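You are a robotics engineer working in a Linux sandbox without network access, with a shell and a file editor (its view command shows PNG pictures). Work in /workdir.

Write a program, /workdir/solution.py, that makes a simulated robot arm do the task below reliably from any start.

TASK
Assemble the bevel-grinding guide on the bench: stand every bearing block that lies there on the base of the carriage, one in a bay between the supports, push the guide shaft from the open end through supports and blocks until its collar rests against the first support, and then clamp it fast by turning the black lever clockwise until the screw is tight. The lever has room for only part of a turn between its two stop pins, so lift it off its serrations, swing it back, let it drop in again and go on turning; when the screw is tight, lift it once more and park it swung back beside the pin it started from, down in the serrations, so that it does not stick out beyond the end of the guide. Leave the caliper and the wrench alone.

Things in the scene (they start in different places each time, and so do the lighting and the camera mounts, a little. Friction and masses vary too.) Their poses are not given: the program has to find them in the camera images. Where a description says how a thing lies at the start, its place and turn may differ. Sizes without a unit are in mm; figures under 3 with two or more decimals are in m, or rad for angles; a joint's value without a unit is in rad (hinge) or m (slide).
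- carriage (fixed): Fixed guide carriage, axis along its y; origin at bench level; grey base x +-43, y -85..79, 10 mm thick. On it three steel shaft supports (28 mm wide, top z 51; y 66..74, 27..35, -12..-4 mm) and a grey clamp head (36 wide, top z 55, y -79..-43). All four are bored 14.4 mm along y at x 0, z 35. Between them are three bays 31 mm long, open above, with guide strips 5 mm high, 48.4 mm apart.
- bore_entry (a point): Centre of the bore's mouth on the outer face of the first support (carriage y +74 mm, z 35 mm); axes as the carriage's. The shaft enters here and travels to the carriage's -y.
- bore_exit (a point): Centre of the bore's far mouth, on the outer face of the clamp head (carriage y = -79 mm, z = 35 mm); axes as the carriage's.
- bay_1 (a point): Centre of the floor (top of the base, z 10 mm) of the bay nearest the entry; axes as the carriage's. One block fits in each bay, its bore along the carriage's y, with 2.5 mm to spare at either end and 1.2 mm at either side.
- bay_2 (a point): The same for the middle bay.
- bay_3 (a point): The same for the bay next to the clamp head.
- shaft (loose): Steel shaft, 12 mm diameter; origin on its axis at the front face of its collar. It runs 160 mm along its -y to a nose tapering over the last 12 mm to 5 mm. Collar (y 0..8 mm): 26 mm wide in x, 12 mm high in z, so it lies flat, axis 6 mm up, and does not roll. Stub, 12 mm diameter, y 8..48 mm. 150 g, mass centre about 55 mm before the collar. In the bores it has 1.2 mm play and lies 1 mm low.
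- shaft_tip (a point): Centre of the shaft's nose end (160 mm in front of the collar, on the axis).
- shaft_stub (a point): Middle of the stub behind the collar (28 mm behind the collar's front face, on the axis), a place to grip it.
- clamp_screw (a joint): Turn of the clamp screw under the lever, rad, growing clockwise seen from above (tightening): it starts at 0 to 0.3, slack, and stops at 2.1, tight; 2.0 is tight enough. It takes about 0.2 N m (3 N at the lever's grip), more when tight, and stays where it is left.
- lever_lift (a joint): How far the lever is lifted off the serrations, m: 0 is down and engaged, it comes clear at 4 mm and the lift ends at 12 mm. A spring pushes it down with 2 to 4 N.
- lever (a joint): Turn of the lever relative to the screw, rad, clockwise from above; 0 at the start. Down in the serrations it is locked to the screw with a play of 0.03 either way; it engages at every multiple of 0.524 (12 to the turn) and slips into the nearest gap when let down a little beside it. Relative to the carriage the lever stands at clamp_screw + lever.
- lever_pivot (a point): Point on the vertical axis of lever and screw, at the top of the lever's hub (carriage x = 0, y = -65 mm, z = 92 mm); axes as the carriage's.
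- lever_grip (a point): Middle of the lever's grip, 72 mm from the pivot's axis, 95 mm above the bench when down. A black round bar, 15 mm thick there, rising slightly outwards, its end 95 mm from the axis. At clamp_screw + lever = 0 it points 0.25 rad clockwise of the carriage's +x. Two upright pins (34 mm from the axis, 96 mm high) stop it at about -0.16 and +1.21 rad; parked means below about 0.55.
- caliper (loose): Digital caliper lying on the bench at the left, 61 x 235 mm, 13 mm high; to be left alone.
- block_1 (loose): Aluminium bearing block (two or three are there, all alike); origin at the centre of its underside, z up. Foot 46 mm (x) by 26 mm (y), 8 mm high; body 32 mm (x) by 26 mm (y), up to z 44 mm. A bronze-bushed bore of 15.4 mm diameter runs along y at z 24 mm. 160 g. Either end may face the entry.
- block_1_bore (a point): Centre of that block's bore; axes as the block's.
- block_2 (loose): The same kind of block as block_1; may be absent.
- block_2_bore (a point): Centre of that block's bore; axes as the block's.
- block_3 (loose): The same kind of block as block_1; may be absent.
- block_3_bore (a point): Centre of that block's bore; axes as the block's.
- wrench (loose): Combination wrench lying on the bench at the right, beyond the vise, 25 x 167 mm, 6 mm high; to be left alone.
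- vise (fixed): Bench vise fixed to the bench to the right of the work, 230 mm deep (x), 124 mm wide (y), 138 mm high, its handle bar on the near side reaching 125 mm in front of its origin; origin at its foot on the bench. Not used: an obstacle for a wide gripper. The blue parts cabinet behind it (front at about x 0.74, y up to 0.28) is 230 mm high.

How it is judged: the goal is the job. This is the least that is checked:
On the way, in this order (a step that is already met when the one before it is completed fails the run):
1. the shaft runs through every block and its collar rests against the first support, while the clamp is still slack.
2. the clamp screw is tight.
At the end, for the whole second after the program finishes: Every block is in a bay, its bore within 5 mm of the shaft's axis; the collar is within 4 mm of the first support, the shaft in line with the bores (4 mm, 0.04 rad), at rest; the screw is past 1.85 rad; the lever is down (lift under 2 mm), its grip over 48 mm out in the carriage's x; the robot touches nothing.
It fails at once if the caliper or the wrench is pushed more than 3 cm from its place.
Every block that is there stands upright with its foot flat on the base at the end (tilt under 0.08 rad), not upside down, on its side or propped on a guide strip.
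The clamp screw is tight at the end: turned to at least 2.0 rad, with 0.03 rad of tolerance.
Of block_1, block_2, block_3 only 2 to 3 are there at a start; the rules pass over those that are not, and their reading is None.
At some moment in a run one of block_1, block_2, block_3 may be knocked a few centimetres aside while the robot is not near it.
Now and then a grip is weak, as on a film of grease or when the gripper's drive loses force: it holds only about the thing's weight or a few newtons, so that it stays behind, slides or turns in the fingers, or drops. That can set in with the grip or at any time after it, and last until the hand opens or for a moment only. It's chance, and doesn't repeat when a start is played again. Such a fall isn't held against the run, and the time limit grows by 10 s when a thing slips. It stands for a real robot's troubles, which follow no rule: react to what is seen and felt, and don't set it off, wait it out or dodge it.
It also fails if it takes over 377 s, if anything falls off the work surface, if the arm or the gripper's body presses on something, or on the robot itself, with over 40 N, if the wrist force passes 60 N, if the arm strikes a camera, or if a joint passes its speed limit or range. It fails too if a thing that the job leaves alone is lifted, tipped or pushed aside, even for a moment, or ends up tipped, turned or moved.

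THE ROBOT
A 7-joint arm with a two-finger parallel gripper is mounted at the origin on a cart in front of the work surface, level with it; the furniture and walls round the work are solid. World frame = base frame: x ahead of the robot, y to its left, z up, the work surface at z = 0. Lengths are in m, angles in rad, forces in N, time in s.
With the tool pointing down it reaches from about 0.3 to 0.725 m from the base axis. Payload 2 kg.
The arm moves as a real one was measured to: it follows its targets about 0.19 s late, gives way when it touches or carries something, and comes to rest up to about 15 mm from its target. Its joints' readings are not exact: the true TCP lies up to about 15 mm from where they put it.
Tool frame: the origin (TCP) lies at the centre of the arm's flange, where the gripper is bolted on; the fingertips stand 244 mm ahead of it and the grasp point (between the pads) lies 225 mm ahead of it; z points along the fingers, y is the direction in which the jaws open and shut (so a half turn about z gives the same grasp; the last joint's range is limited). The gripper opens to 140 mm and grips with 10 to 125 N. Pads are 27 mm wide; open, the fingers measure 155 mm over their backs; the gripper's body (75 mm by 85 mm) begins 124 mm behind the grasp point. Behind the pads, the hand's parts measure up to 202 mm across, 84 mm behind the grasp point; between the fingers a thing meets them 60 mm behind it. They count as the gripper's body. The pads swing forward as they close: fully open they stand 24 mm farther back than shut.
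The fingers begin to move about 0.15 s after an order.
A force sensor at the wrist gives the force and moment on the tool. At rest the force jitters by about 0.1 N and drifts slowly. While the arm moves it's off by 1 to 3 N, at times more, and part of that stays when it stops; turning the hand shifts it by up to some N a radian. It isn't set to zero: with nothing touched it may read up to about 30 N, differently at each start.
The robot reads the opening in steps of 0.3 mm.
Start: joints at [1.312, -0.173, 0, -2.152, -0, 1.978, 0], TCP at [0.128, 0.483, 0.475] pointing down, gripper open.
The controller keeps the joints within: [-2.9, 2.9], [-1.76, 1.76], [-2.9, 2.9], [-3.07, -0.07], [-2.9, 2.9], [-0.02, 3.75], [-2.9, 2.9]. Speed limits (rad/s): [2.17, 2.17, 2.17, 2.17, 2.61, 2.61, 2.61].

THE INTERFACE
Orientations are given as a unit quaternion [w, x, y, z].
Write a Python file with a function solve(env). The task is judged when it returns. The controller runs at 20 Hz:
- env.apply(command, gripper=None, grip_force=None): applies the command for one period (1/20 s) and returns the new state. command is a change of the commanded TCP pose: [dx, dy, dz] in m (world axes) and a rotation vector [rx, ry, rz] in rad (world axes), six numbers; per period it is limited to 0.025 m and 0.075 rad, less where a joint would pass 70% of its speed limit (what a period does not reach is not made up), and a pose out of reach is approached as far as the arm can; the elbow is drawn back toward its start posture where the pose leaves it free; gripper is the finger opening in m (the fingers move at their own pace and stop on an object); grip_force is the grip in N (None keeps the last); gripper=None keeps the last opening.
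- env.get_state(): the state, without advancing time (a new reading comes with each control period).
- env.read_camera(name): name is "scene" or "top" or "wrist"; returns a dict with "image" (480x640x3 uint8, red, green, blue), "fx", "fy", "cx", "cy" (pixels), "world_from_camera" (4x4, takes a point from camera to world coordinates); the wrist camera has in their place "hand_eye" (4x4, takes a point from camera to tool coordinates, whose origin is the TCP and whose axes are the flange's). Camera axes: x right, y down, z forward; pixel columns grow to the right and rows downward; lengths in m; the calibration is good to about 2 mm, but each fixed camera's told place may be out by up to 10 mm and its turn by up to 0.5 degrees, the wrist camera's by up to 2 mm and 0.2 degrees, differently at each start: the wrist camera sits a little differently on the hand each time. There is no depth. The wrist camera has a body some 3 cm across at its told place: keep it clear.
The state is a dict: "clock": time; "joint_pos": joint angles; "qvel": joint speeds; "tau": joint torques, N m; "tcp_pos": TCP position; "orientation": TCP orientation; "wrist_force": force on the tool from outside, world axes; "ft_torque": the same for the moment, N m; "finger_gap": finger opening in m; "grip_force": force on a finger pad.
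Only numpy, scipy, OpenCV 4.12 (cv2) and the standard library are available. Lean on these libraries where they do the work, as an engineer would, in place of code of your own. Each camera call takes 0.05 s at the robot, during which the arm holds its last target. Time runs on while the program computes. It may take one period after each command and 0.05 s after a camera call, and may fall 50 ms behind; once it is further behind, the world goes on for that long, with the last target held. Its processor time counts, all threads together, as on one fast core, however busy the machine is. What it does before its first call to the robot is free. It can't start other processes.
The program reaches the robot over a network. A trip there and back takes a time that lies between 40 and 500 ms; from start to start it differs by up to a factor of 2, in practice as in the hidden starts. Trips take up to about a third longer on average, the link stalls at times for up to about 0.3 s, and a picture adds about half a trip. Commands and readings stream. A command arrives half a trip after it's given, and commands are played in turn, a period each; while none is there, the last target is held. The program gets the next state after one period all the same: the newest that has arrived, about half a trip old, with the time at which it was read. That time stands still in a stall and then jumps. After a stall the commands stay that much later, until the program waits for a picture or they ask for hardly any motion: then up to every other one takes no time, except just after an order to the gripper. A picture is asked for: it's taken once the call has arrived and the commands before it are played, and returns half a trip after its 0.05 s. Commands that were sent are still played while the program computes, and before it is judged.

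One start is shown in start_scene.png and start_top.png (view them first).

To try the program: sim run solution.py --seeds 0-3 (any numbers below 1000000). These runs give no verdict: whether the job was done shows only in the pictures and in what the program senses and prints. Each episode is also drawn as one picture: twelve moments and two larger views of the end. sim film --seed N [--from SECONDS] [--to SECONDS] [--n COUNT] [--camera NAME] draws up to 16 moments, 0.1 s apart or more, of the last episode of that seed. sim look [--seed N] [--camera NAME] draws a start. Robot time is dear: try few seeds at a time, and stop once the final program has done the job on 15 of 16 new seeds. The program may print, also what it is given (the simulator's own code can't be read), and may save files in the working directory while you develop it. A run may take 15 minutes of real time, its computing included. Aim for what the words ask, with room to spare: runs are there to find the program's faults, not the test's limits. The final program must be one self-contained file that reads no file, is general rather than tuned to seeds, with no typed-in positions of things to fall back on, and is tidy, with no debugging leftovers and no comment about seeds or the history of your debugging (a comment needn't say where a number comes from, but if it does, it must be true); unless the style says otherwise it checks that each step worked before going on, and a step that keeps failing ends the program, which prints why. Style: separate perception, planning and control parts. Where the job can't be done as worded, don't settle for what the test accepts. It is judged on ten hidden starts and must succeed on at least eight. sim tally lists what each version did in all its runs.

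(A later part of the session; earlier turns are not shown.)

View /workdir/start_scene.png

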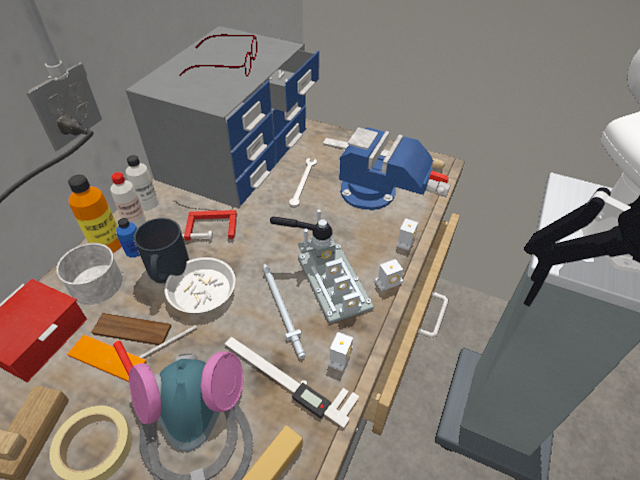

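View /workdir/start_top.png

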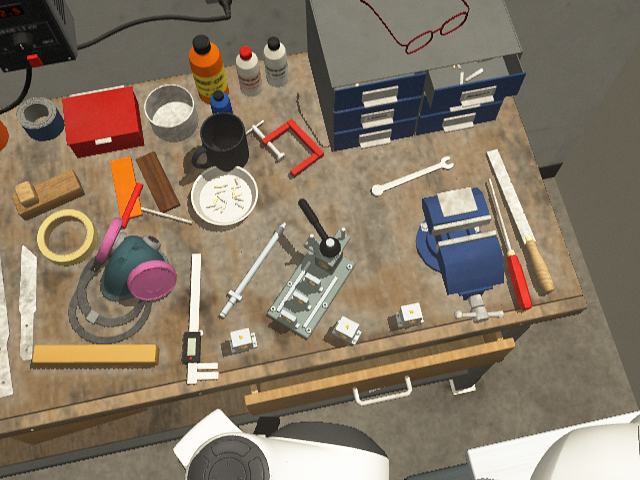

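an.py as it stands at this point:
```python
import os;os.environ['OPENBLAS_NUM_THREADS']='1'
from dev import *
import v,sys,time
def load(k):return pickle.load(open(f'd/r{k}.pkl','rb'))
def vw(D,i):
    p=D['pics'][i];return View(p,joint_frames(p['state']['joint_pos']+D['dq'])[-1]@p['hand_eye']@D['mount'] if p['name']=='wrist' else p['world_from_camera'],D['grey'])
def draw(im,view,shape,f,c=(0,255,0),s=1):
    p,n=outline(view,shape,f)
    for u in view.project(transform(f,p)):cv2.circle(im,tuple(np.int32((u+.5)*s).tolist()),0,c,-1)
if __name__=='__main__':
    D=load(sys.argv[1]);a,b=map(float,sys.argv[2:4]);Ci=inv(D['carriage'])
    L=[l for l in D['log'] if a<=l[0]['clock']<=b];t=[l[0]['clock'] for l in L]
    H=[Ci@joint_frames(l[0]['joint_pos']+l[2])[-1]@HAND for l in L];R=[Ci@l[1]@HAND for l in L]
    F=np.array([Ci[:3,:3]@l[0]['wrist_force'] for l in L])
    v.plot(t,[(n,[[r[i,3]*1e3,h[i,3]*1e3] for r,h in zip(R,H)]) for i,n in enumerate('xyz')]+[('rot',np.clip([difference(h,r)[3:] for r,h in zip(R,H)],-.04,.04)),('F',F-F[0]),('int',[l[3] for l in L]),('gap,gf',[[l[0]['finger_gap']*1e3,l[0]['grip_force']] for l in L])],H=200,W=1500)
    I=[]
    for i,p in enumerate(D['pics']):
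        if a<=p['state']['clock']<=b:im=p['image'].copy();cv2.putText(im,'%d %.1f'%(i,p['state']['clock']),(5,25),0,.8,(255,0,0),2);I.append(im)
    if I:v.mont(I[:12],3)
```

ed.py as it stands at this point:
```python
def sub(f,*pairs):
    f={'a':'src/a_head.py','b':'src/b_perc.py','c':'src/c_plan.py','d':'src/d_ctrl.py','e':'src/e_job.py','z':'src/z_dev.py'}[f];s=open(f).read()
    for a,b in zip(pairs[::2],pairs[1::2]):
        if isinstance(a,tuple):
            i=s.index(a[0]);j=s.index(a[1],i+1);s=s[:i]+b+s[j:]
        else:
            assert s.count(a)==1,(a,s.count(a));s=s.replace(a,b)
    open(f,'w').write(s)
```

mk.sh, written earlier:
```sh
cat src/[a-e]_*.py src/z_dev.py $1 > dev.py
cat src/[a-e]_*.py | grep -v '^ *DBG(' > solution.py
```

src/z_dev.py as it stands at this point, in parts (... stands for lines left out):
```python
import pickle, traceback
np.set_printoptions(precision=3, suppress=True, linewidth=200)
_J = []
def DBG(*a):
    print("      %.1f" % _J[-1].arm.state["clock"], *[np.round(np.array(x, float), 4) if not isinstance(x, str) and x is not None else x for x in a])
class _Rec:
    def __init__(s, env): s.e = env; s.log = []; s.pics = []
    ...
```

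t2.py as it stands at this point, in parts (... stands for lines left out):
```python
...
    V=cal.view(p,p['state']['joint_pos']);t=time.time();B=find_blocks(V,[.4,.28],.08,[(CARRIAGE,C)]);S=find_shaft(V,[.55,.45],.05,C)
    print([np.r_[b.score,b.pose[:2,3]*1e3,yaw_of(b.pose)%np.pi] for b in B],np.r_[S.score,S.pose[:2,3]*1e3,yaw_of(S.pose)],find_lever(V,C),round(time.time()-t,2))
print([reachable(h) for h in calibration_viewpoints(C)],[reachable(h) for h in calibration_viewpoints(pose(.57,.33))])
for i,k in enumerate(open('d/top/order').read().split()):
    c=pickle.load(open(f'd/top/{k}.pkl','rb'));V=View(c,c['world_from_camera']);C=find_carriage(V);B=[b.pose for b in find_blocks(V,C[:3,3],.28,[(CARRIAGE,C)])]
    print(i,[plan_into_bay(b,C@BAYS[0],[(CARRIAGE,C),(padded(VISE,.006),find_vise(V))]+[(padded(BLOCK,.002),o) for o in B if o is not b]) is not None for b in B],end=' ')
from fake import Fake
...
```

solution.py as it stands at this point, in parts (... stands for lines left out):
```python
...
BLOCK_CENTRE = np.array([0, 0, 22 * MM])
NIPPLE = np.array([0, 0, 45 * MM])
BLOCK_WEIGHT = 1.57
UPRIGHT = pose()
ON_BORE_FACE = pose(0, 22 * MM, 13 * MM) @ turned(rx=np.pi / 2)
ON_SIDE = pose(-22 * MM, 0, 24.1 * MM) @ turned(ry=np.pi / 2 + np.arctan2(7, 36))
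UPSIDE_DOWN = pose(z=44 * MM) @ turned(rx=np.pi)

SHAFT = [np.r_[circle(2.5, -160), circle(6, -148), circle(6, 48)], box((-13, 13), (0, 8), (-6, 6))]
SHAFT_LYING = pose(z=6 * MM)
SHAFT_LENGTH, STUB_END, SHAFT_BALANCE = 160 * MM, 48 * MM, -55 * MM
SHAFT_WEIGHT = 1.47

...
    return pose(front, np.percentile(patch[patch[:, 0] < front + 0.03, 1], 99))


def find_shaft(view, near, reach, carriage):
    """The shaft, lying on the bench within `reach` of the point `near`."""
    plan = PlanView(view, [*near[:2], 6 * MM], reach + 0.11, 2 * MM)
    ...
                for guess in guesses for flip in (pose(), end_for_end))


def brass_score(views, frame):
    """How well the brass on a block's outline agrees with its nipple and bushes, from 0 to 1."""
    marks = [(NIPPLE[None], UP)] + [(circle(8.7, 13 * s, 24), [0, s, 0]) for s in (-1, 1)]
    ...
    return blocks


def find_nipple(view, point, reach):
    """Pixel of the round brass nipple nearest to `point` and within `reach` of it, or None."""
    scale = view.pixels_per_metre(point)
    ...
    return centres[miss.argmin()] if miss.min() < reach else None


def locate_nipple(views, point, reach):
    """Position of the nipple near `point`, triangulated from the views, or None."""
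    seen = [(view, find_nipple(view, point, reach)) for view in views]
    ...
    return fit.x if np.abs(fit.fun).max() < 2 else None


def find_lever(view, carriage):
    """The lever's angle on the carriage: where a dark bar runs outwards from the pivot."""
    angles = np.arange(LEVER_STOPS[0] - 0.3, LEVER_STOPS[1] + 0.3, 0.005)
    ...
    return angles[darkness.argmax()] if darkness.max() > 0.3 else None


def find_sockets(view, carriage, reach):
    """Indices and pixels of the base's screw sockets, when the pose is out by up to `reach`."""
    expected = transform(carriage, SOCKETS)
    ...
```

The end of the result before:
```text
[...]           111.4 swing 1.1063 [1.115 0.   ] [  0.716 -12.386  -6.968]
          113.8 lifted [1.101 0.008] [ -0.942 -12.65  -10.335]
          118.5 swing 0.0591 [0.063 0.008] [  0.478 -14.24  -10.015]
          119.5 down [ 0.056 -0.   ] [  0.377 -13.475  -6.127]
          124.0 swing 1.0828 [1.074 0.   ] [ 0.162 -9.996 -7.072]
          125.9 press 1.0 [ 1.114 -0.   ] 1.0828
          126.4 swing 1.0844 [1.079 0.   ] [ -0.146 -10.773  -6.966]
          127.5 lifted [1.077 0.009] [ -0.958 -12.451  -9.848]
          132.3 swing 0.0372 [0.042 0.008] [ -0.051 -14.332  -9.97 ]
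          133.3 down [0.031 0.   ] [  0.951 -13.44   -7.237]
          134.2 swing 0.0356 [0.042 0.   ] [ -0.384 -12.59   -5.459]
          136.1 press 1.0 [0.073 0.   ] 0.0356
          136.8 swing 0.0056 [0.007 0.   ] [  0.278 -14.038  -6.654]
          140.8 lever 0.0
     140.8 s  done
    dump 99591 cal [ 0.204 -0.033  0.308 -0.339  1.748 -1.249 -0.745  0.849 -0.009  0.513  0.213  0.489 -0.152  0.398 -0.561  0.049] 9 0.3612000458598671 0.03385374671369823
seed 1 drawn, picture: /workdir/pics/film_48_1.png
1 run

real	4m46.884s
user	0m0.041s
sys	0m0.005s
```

View /workdir/pics/film_48_1.png

```bash
cd /workdir; python3 an.py 99591 106 138; cp p.png p2.png; python3 an.py 99591 70 98; cp p.png p3.png;  python3 an.py 99591 62 141; python3 -c "
import cv2,numpy as np;cv2.imwrite('p.png',np.vstack([cv2.imread('p3.png')[400:1000],cv2.imread('p2.png')[400:1400]]))"
```

View /workdir/m.png

View /workdir/p.png

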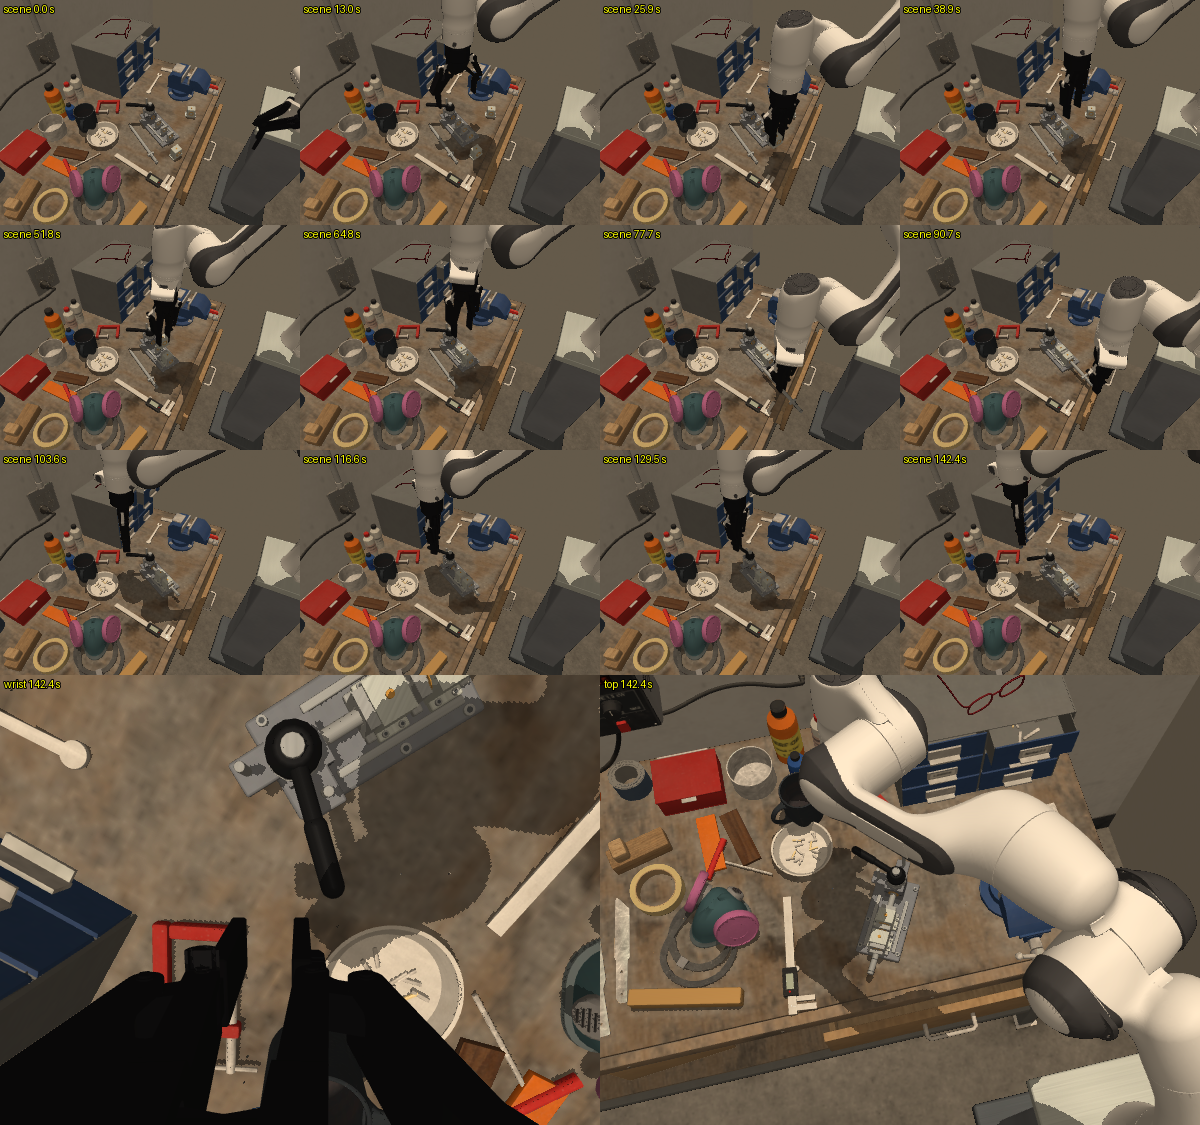

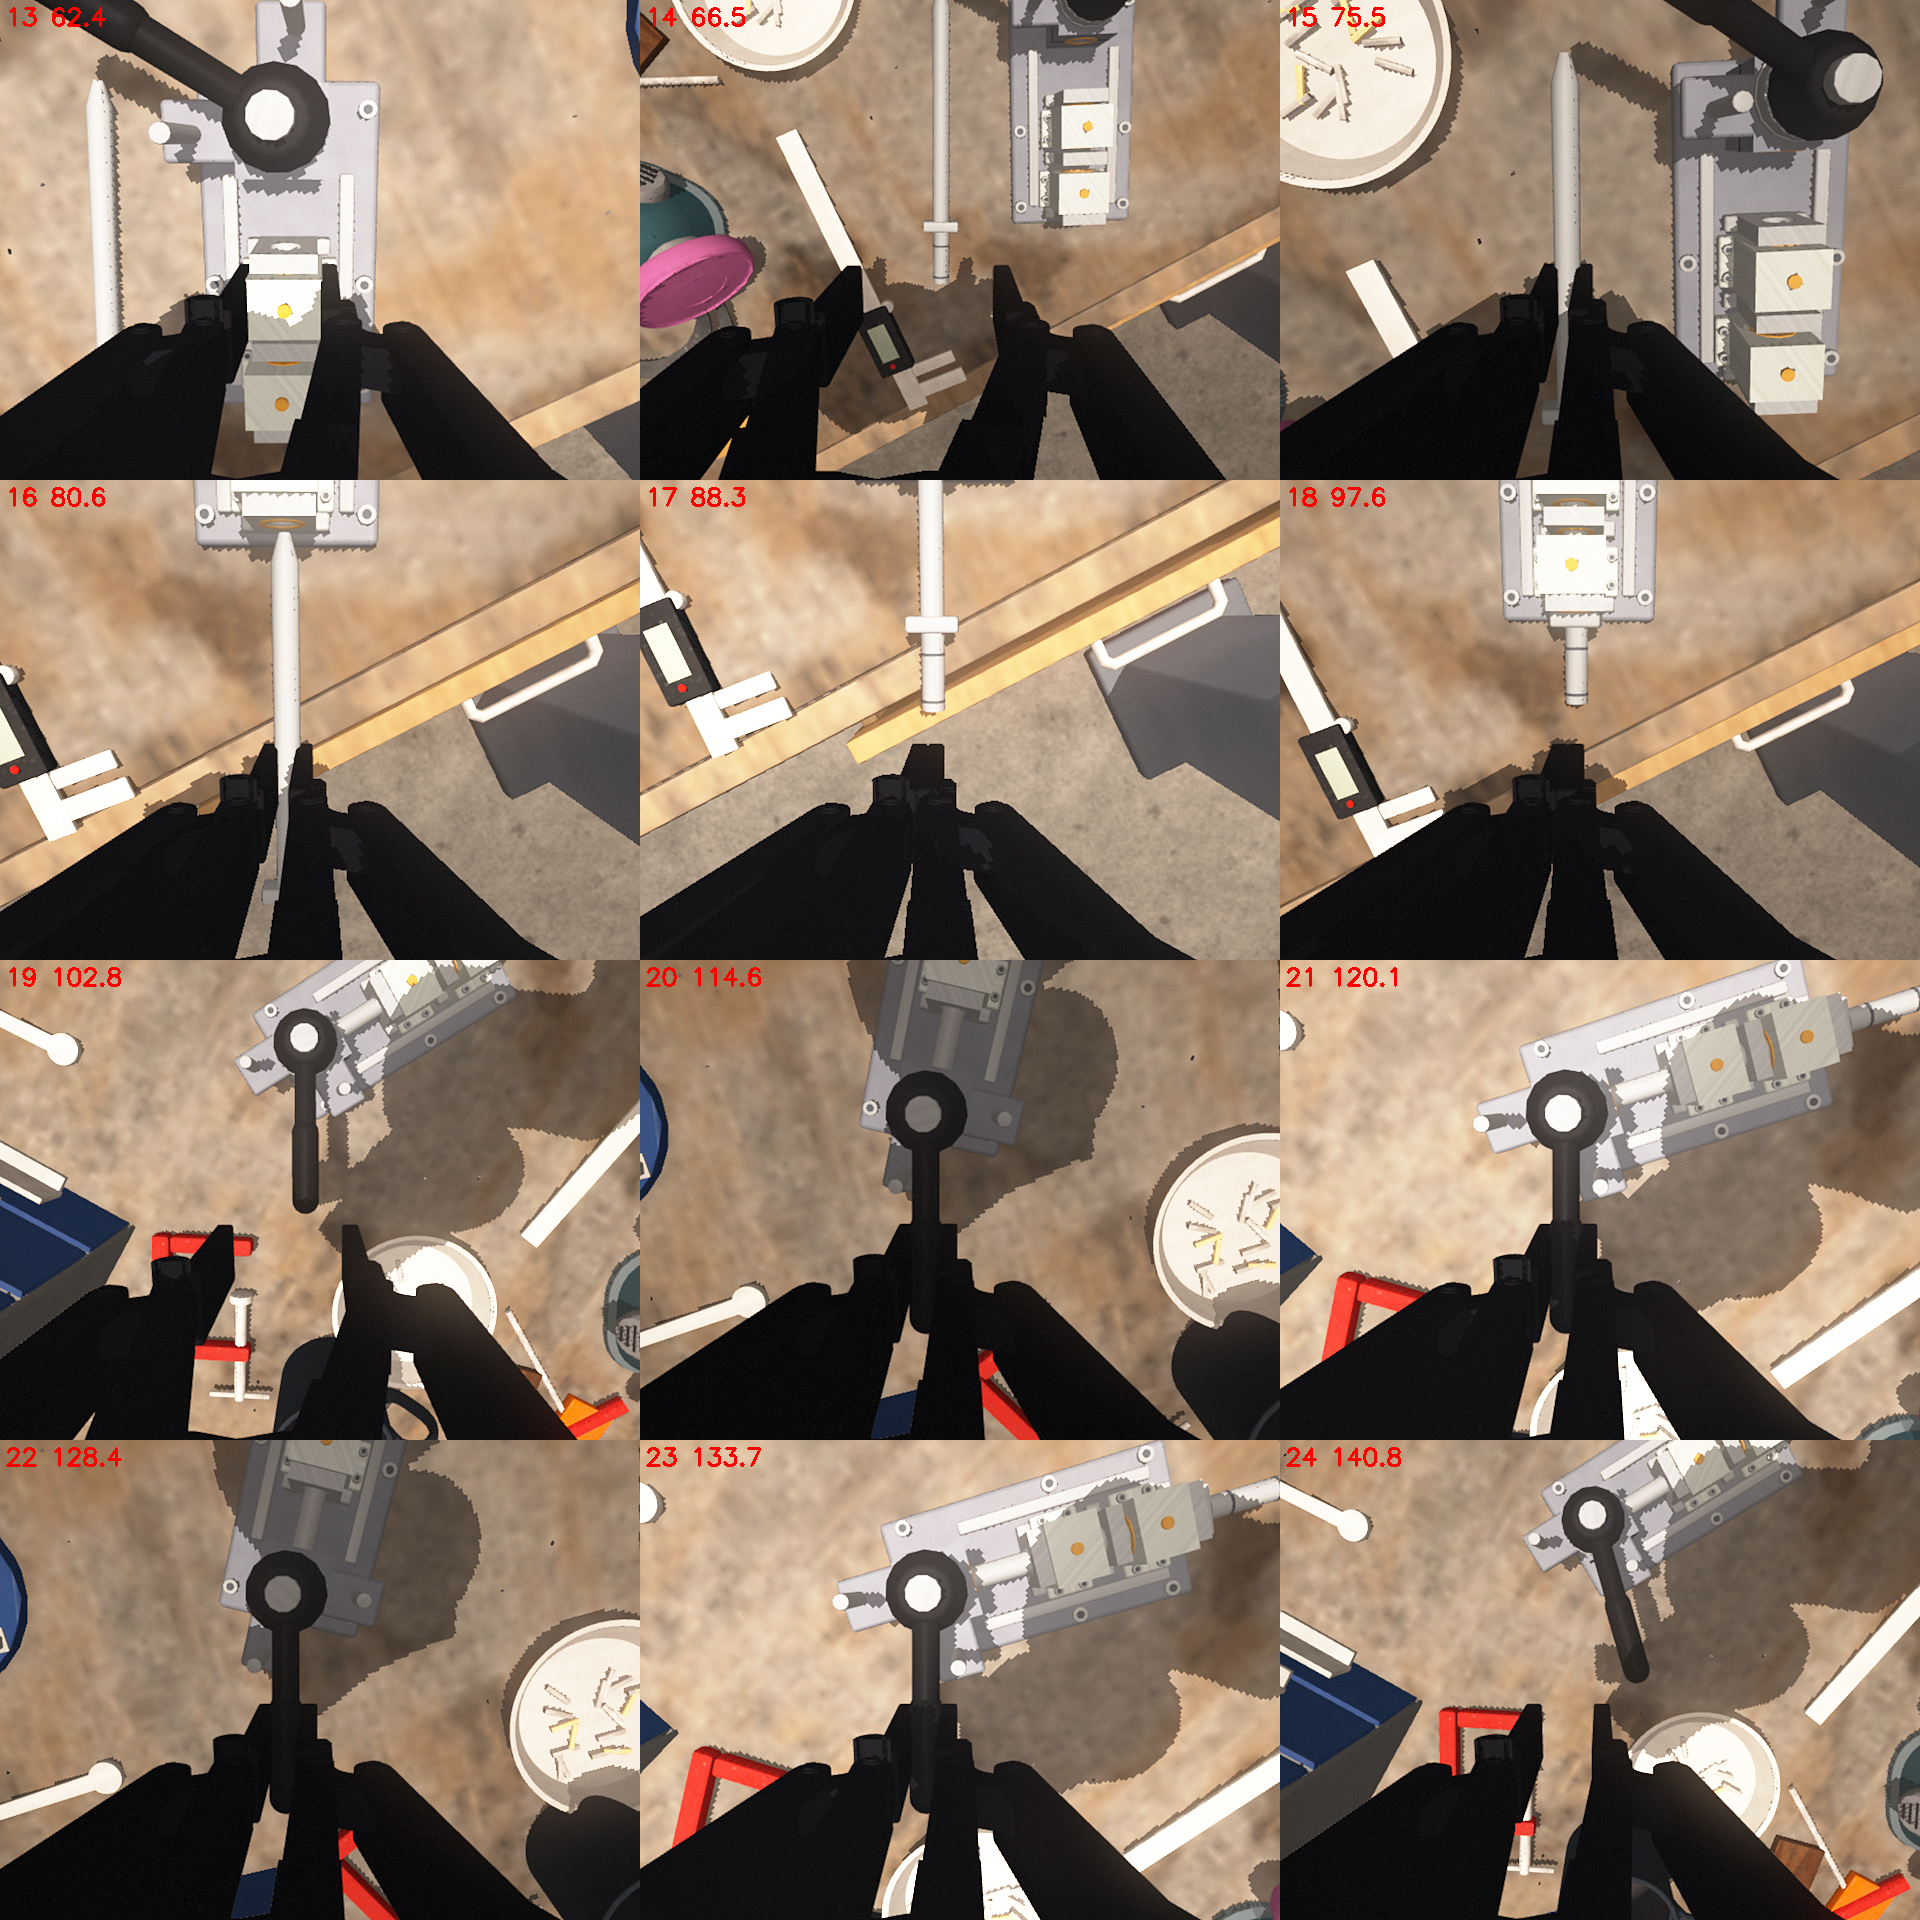

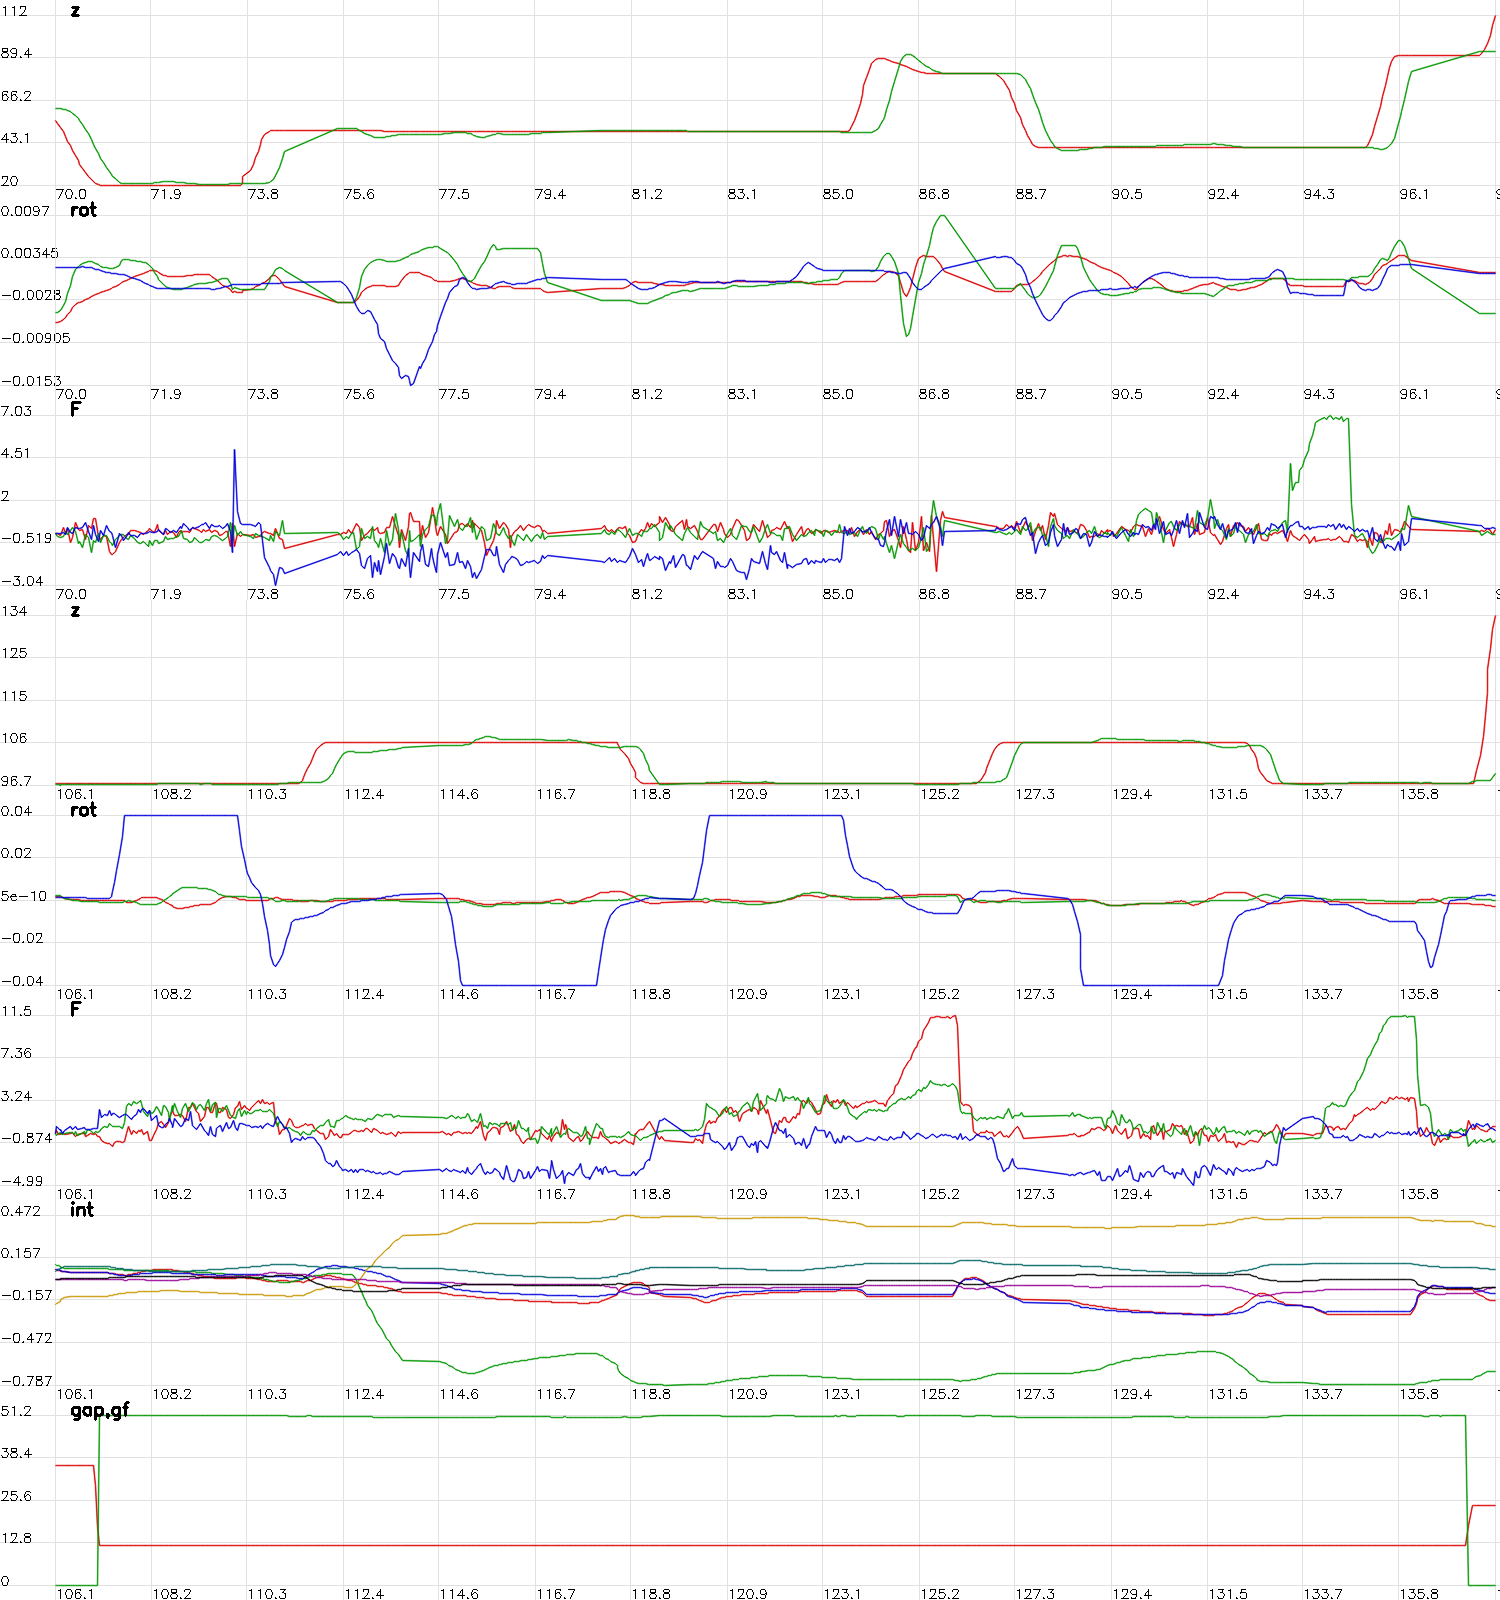

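```bash
cd /workdir; python3 - <<'E'
from ed import sub
sub('a',('UPRIGHT = pose()','SHAFT = ['),'''BUSHES = [circle(8.7, 13 * side, 24) for side in (-1, 1)]
BLOCK_PROFILE = np.array([[x, 0, z] for x, z in (
    (23, 0), (23, 8), (16, 8), (16, 44), (-16, 44), (-16, 8), (-23, 8), (-23, 0))]) * MM
UPRIGHT = pose()
ON_SIDE = pose(-22 * MM, 0, 24.1 * MM) @ turned(ry=np.pi / 2 + np.arctan2(7, 36))

''',
'SHAFT = [np.r_[circle(2.5, -160), circle(6, -148), circle(6, 48)], box((-13, 13), (0, 8), (-6, 6))]\n',
'''COLLAR = box((-13, 13), (0, 8), (-6, 6))
SHAFT = [np.r_[circle(2.5, -160), circle(6, -148), circle(6, 48)], COLLAR]
SHAFT_TAIL = [np.r_[circle(6, 4), circle(6, 48)], COLLAR]
''')
sub('b',('def brass_score','def find_nipple'),'''def find_dropped_shaft(views, expected, carriage):
    """The shaft in any attitude near where it is expected: on the bench, propped or in the bores."""
    guesses = [expected]
    for view, height in zip(views, (6 * MM, 25 * MM)):
        guesses += shaft_guesses(view, [*expected[:2, 3], height], 0.12, carriage)
    sightings = []
    for guess in guesses:
        score, frame = fit_outline(views, SHAFT, guess, FREE, np.array([9, 6, 4, 2.5, 1.5]) * MM)
        sightings.append(Sighting((score + 2 * outline_score(views, SHAFT_TAIL, frame)) / 3, frame))
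    score, frame = best(sightings)
    x, y, z = frame[:3, 1]
    return Sighting(score, pose(*frame[:3, 3], np.arctan2(-x, y)) @ turned(rx=np.arcsin(z)))


def block_guesses(view, near, reach, known, cell=2 * MM, turns=6, count=8):
    """Places with a block's worth of metal; `known` lists the (shape, pose) of other things."""
    plan = PlanView(view, [*near[:2], BLOCK_CENTRE[2]], reach + 0.03, cell)
    for shape, frame in known:
        plan.ignore(shape, frame)
    guesses = plan.match(BLOCK, UPRIGHT, full_turn(turns) / 2, count)
    return [guess.pose for guess in guesses if guess.score > 0.4]


def find_blocks(view, near, reach, known):
    """Poses of the blocks that stand upright on the bench within `reach` of the point `near`."""
    blocks = []
    warmest = ndimage.maximum_filter(view.warmth, 3)
    for place in block_guesses(view, near, reach, known):
        for guess in block_guesses(view, place[:3, 3], 0.015, known, 1.25 * MM, turns=18, count=1):
            score, frame = fit_outline([view], BLOCK, guess)
            nipple = sample(warmest, view.project(transform(frame, [NIPPLE])))[0] - view.grey
            DBG("candidate", score, nipple)
            if score > 0.75 and nipple > 0.35 and all(distance(frame, b) > 0.02 for b in blocks):
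                blocks.append(frame)
    return blocks


def brass_points(views, near, reach):
    """Middles of the brass parts around `near` that show in at least two views."""
    rays = []
    for view in views:
        _, _, stats, _ = cv2.connectedComponentsWithStats(np.uint8(view.brass() > 0.5))
        stats = stats[1:][stats[1:, 4] > 15]
        directions = view.rays(stats[:, :2] + (stats[:, 2:4] - 1) / 2)
        rays.append([(view.camera[:3, 3], direction) for direction in directions])
    points = []
    for first, second in itertools.combinations(rays, 2):
        for (a, u), (b, v) in itertools.product(first, second):
            s, t = np.linalg.lstsq(np.c_[u, -v], b - a)[0]
            point = (a + s * u + b + t * v) / 2
            if (norm(a + s * u - point) < 1.5 * MM and norm((point - near)[:2]) < reach
                    and 0.005 < point[2] < 0.11 and all(norm(point - p) > 3 * MM for p in points)):
                points.append(point)
    return points


class BlockEvidence:
    """Scores many poses of a block at once by the edges and the brass that a view shows."""

    DIRECTIONS = 12

    def __init__(self, view):
        self.view = view
        across = full_turn(self.DIRECTIONS) / 2
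        edges = np.zeros((self.DIRECTIONS, *view.warmth.shape), np.float32)
        for layer, contrast in ((view.brightness, 0.05), (view.warmth, 0.03)):
            layer = cv2.GaussianBlur(layer, (0, 0), 0.8)
            dx, dy = (cv2.Scharr(layer, -1, *order, scale=1 / 32) / contrast
                      for order in ((1, 0), (0, 1)))
            crest = cv2.Canny(np.int16(dx * 100), np.int16(dy * 100), 30, 45, L2gradient=True) > 0
            strength = np.minimum(np.hypot(dx, dy), 1)[crest] * view.visible[crest]
            aligned = np.cos(np.arctan2(dy, dx)[crest] - across[:, None]) ** 16
            edges[:, crest] = np.maximum(edges[:, crest], strength * aligned)
        self.sharp = [*edges, np.float32(view.brass())]
        self.maps = None

        # Each mark has a position, a direction (none for brass) and the normals of its two faces.
        half = np.array([0, 13 * MM, 0])
        corners, sides = BLOCK_PROFILE, np.roll(BLOCK_PROFILE, -1, axis=0) - BLOCK_PROFILE
        normals = np.cross([0, 1, 0], sides) / norm(sides, axis=1, keepdims=True)
        marks = [(NIPPLE, 0 * UP, UP, UP)] * 8
        for sign, bush in zip((-1, 1), BUSHES):
            face = sign * half / norm(half)
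            marks += [(point, 0 * UP, face, face) for point in bush]
            for i, (corner, side) in enumerate(zip(corners, sides)):
                count = round(norm(side) / 0.008)
                marks += [(corner + sign * half + side * (k + 0.5) / count, side, face, normals[i])
                          for k in range(count)]
                marks += [(corner + sign * u * half, half, normals[i - 1], normals[i])
                          for u in (0.25, 0.75)]
        self.points, self.tangents, *self.faces = np.array(marks).swapaxes(0, 1)

    def blur(self, sigma):
        self.maps = np.array([np.minimum(cv2.GaussianBlur(layer, (0, 0), sigma) * 2.5 * sigma, 1)
                              for layer in self.sharp])

    def score(self, rotations, origins):
        points = self.points @ rotations.swapaxes(1, 2) + origins[:, None]
        pixels = self.view.project(points)
        along = self.view.project(points + 0.1 * self.tangents @ rotations.swapaxes(1, 2)) - pixels
        direction = np.rint(np.arctan2(-along[..., 0], along[..., 1]) / np.pi * self.DIRECTIONS)
        layer = np.where(self.tangents.any(axis=1), np.int32(direction) % self.DIRECTIONS, -1)
        sight = np.einsum("ni,nij->nj", self.view.camera[:3, 3] - points.mean(axis=1), rotations)
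        sight /= norm(sight, axis=1, keepdims=True)
        facing = np.clip(5 * np.maximum(*(sight @ face.T for face in self.faces)), 0, 1)
        cells = np.clip(np.int32(pixels + 0.5), 0, np.array(self.maps.shape[:0:-1]) - 1)
        return np.average(self.maps[layer, cells[..., 1], cells[..., 0]], axis=1, weights=facing)


def find_tumbled_block(views, anchors):
    """A block in any attitude that has its nipple or a bush at one of the anchor points."""
    evidence = [BlockEvidence(view) for view in views]
    random = np.random.default_rng(0)

    def fittest(turns, places, mark, keep):
        matrices = turns.as_matrix()
        scores = np.mean([e.score(matrices, places - matrices @ mark) for e in evidence], axis=0)
        order = np.argsort(-scores)[:keep]
        return scores[order[0]], turns[order], places[order], mark

    def bred(turns, places, mark, spread):
        parents = np.arange(400) % len(places)
        noise = random.normal(0, spread, (400, 6)) * (np.arange(400) >= len(places))[:, None]
        return fittest(Rotation.from_rotvec(noise[:, 3:]) * turns[parents],
                       places[parents] + 0.01 * noise[:, :3], mark, 20)

    for each in evidence:
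        each.blur(3.0)
    attitudes = Rotation.random(2500, random)
    families = [fittest(attitudes, np.tile(anchor, (len(attitudes), 1)), mark, 40)
                for anchor in anchors for mark in (NIPPLE, BUSHES[0].mean(axis=0))]
    for sigma, spreads in ((2.0, (0.12, 0.08, 0.06)), (1.0, (0.04, 0.025, 0.015, 0.008))):
        for each in evidence:
            each.blur(sigma)
        families = sorted(families, key=lambda family: -family[0])[:5]
        for spread in spreads:
            families = [bred(*family[1:], spread) for family in families]
    sightings = [Sighting(score, displaced(pose(), np.r_[places[0], turns[0].as_rotvec()]) @ pose(*-mark))
                 for score, turns, places, mark in families]
    return best(sightings)


''',
('def find_shaft','def find_dropped_shaft'),'''def shaft_guesses(view, near, reach, carriage):
    """Rough poses for a shaft that lies level with the point `near` and within `reach` of it."""
    plan = PlanView(view, near, reach + 0.11, 2 * MM)
    plan.ignore(CARRIAGE, carriage)
    guesses = plan.match(SHAFT, pose(0, -SHAFT_BALANCE, near[2]), full_turn(144), count=2)
    end_for_end = pose(y=STUB_END - SHAFT_LENGTH, yaw=np.pi)
    return [guess.pose @ flip for guess in guesses for flip in (pose(), end_for_end)]


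def find_shaft(view, carriage):
    """The shaft, lying on the bench around the carriage."""
    guesses = shaft_guesses(view, [*carriage[:2, 3], 6 * MM], 0.2, carriage)
    score, frame = best(fit_outline([view], SHAFT, guess) for guess in guesses)
    if score < 0.7:
        raise Failure("the shaft is not to be seen")
    return frame


''',
('def locate_nipple','def find_lever'),'''def block_is_seated(views, bay):
    """Whether a nipple stands where that of a block flat on the floor of the bay would."""
    point = transform(bay, NIPPLE)
    seen = [(view, find_nipple(view, point, 8 * MM)) for view in views]
    seen = [(view, pixel) for view, pixel in seen if pixel is not None]
    if len(seen) < 2:
        return False
    fit = least_squares(lambda x: np.hstack([v.project(x) - pixel for v, pixel in seen]), point)
    miss = transform(inv(bay), fit.x) - NIPPLE
    DBG("seated", miss / MM, fit.fun)
    return bool(np.all(np.abs(miss) < np.array([2.0, 3.3, 1.5]) * MM))


''',
'def find_sockets','''def hub_size(view, centre):
    """Radius in pixels of the lever's black hub, which tells its distance from the camera."""
    radii = np.arange(13, 21, 0.05) * MM * view.pixels_per_metre(centre)
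    spokes = np.exp(1j * full_turn(72))[:, None] * radii
    light = np.exp(sample(view.brightness, view.project(centre) + np.dstack([spokes.real, spokes.imag])))
    rim = radii[ndimage.gaussian_filter1d(light, 6, order=1).argmax(axis=1)]
    return np.median(rim[:36] + rim[36:]) / 2


def find_sockets''')
sub('a','SHAFT_LYING = pose(z=6 * MM)\n','')
sub('z','def DBG(*a):\n    print("      %.1f" % _J[-1].arm.state["clock"],','def DBG(*a):\n    print("      %.1f" % (_J[-1].arm.state["clock"] if _J else 0),')
E
sh mk.sh; cat > t6.py <<'E'
from an import *
import dev
cv2.setNumThreads(1)
D=load(99591);C=D['carriage']
for i in range(19,25):
    V=vw(D,i);c=transform(C@PIVOT,[0,0,.078+(.008 if i in(20,22) else 0)]);r=hub_size(V,c);print(i,r,r/V.pixels_per_metre(c)*1e3)
Vs=[vw(D,i) for i in (14,18,21)]
print([block_is_seated(Vs,C@b) for b in BAYS])
out=[]
for ids,near in (((1,2,3),find_blocks(vw(D,1),C[:3,3],.2,[(CARRIAGE,C)])[0][:3,3]),((14,15,21),(C@BAYS[1])[:3,3])):
    Vs=[vw(D,i) for i in ids];t=time.time();A=brass_points(Vs,near,.03);print(transform(inv(C),A));s,f=find_tumbled_block(Vs,A);print(s,time.time()-t,'\n',inv(C)@f)
Vs=[vw(D,i) for i in (1,5)];t=time.time();print(find_dropped_shaft(Vs,C@pose(.05,.15,.03),C),time.time()-t)
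L=[];dev.DBG=lambda n,*a:L.append(a)
for i,k in enumerate(open('d/top/order').read().split()):
    c=pickle.load(open(f'd/top/{k}.pkl','rb'));V=View(c,c['world_from_camera']);C=find_carriage(V);print(len(find_blocks(V,C[:3,3],.28,[(CARRIAGE,C),(SHAFT,find_shaft(V,C))])),end='')
print(np.array(sorted(L)).T.round(2))
E
python3 t6.py
```

```text
19 32.4473158010328 18.425000000000075
20 41.10934794668954 18.212500000000077
21 41.14236405690411 18.200000000000074
22 41.11454490778482 18.275000000000077
23 41.038203975196694 18.137500000000074
24 32.48829373470585 18.67500000000008
      0.0 seated [ 1.113  2.558 -0.199] [ 0.162  0.076  0.038  0.02  -0.025  0.162]
      0.0 seated [ 0.122 -1.235 -2.783] [-1.54  -1.419  0.706 -1.34 ]
[True, False, False]
      0.0 candidate 0.9983 1.0579
      0.0 candidate 0.9991 1.3606
      0.0 candidate 0.4496 0.0823
      0.0 candidate 0.523 0.0122
      0.0 candidate 0.1683 0.1199
[[-0.158  0.013  0.045]]
0.5167165636032012 1.5305500030517578 
 [[-0.776 -0.631  0.003 -0.158]
 [ 0.631 -0.776 -0.004  0.013]
 [ 0.004 -0.002  1.     0.001]
 [ 0.     0.     0.     1.   ]]
[[-0.     0.011  0.055]
 [-0.     0.01   0.052]
 [ 0.001  0.009  0.058]
 [ 0.001  0.04   0.04 ]]
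0.5212112844525204 2.958787679672241 
 [[ 1.    -0.001  0.029  0.001]
 [ 0.001  1.    -0.011  0.052]
 [-0.029  0.011  1.     0.014]
 [ 0.     0.     0.     1.   ]]
Sighting(score=np.float64(0.9524997787870587), pose=array([[ 0.508, -0.861, -0.002,  0.483],
       [ 0.861,  0.508,  0.001,  0.461],
       [ 0.   , -0.003,  1.   ,  0.005],
       [ 0.   ,  0.   ,  0.   ,  1.   ]])) 2.3654747009277344
22333233333322323332[[ 0.35  0.36  0.36  0.38  0.4   0.42  0.42  0.43  0.45  0.47  0.48  0.51  0.54  0.54  0.54  0.54  0.55  0.55  0.55  0.55  0.55  0.56  0.56  0.57  0.57  0.57  0.57  0.58  0.58  0.58  0.59  0.6
   0.6   0.61  0.61  0.61  0.61  0.61  0.61  0.62  0.62  0.62  0.62  0.62  0.62  0.62  0.63  0.63  0.63  0.63  0.63  0.63  0.64  0.64  0.64  0.64  0.64  0.65  0.65  0.65  0.65  0.66  0.66  0.66
   0.66  0.67  0.67  0.67  0.67  0.67  0.67  0.68  0.69  0.69  0.71  0.71  0.72  0.73  0.73  0.73  0.73  0.73  0.73  0.74  0.74  0.74  0.74  0.74  0.75  0.75  0.75  0.76  0.77  0.77  0.77  0.78
   0.78  0.78  0.79  0.79  0.8   0.81  0.81  0.82  0.83  0.84  0.85  0.85  0.86  0.86  0.87  0.87  0.88  0.89  0.9   0.9   0.9   0.91  0.92  0.93  0.94  0.95  0.95  0.96  0.97  0.97  0.97  0.97
   0.98  0.98  0.98  0.98  0.98  0.98  0.99  1.    1.    1.    1.    1.    1.    1.    1.    1.    1.    1.    1.    1.    1.    1.  ]
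 [ 0.05  0.05  0.05  0.07  0.05  0.27  0.17  0.04  0.39  0.17  0.13  0.39  0.11  0.1   0.12  0.24  0.12  0.11  0.11  0.27  0.11  0.14  0.12  0.08  0.23  0.04  0.16  0.08  0.25  0.12  0.05  0.11
   0.24  0.28  0.14  0.2   0.13  0.18  0.23  0.22  0.06  0.09  0.08  0.05  0.15  0.31  0.26  0.02  0.2   0.2   0.05  0.13  0.21  0.02  0.29  0.29  0.16  0.17  0.03  0.25  0.08  0.13  0.11  0.11
   0.13  0.02  0.26  0.27  0.28  0.12  0.11  0.1   0.14  0.12  0.08  0.01  0.02  0.11  0.14  0.22  0.14  0.08  0.11  0.03  0.08  0.09  0.13  0.16  0.19 -0.    0.03  0.12  0.07  0.15  1.23  1.
   1.12  0.13  0.11  1.12  1.24  1.09  1.1   1.    0.06  1.09  1.11  1.15  1.06  1.19  1.13  1.25  0.81  1.15  0.88  1.31  0.97  1.11  1.09  1.11  1.26  1.05  1.09  1.33  1.2   1.11  1.12  0.86
   1.07  1.27  1.22  1.1   0.93  1.03  1.06  1.37  1.3   0.99  1.01  1.03  1.03  1.04  1.08  1.09  1.12  1.17  1.17  1.3   1.3   1.38]]
```

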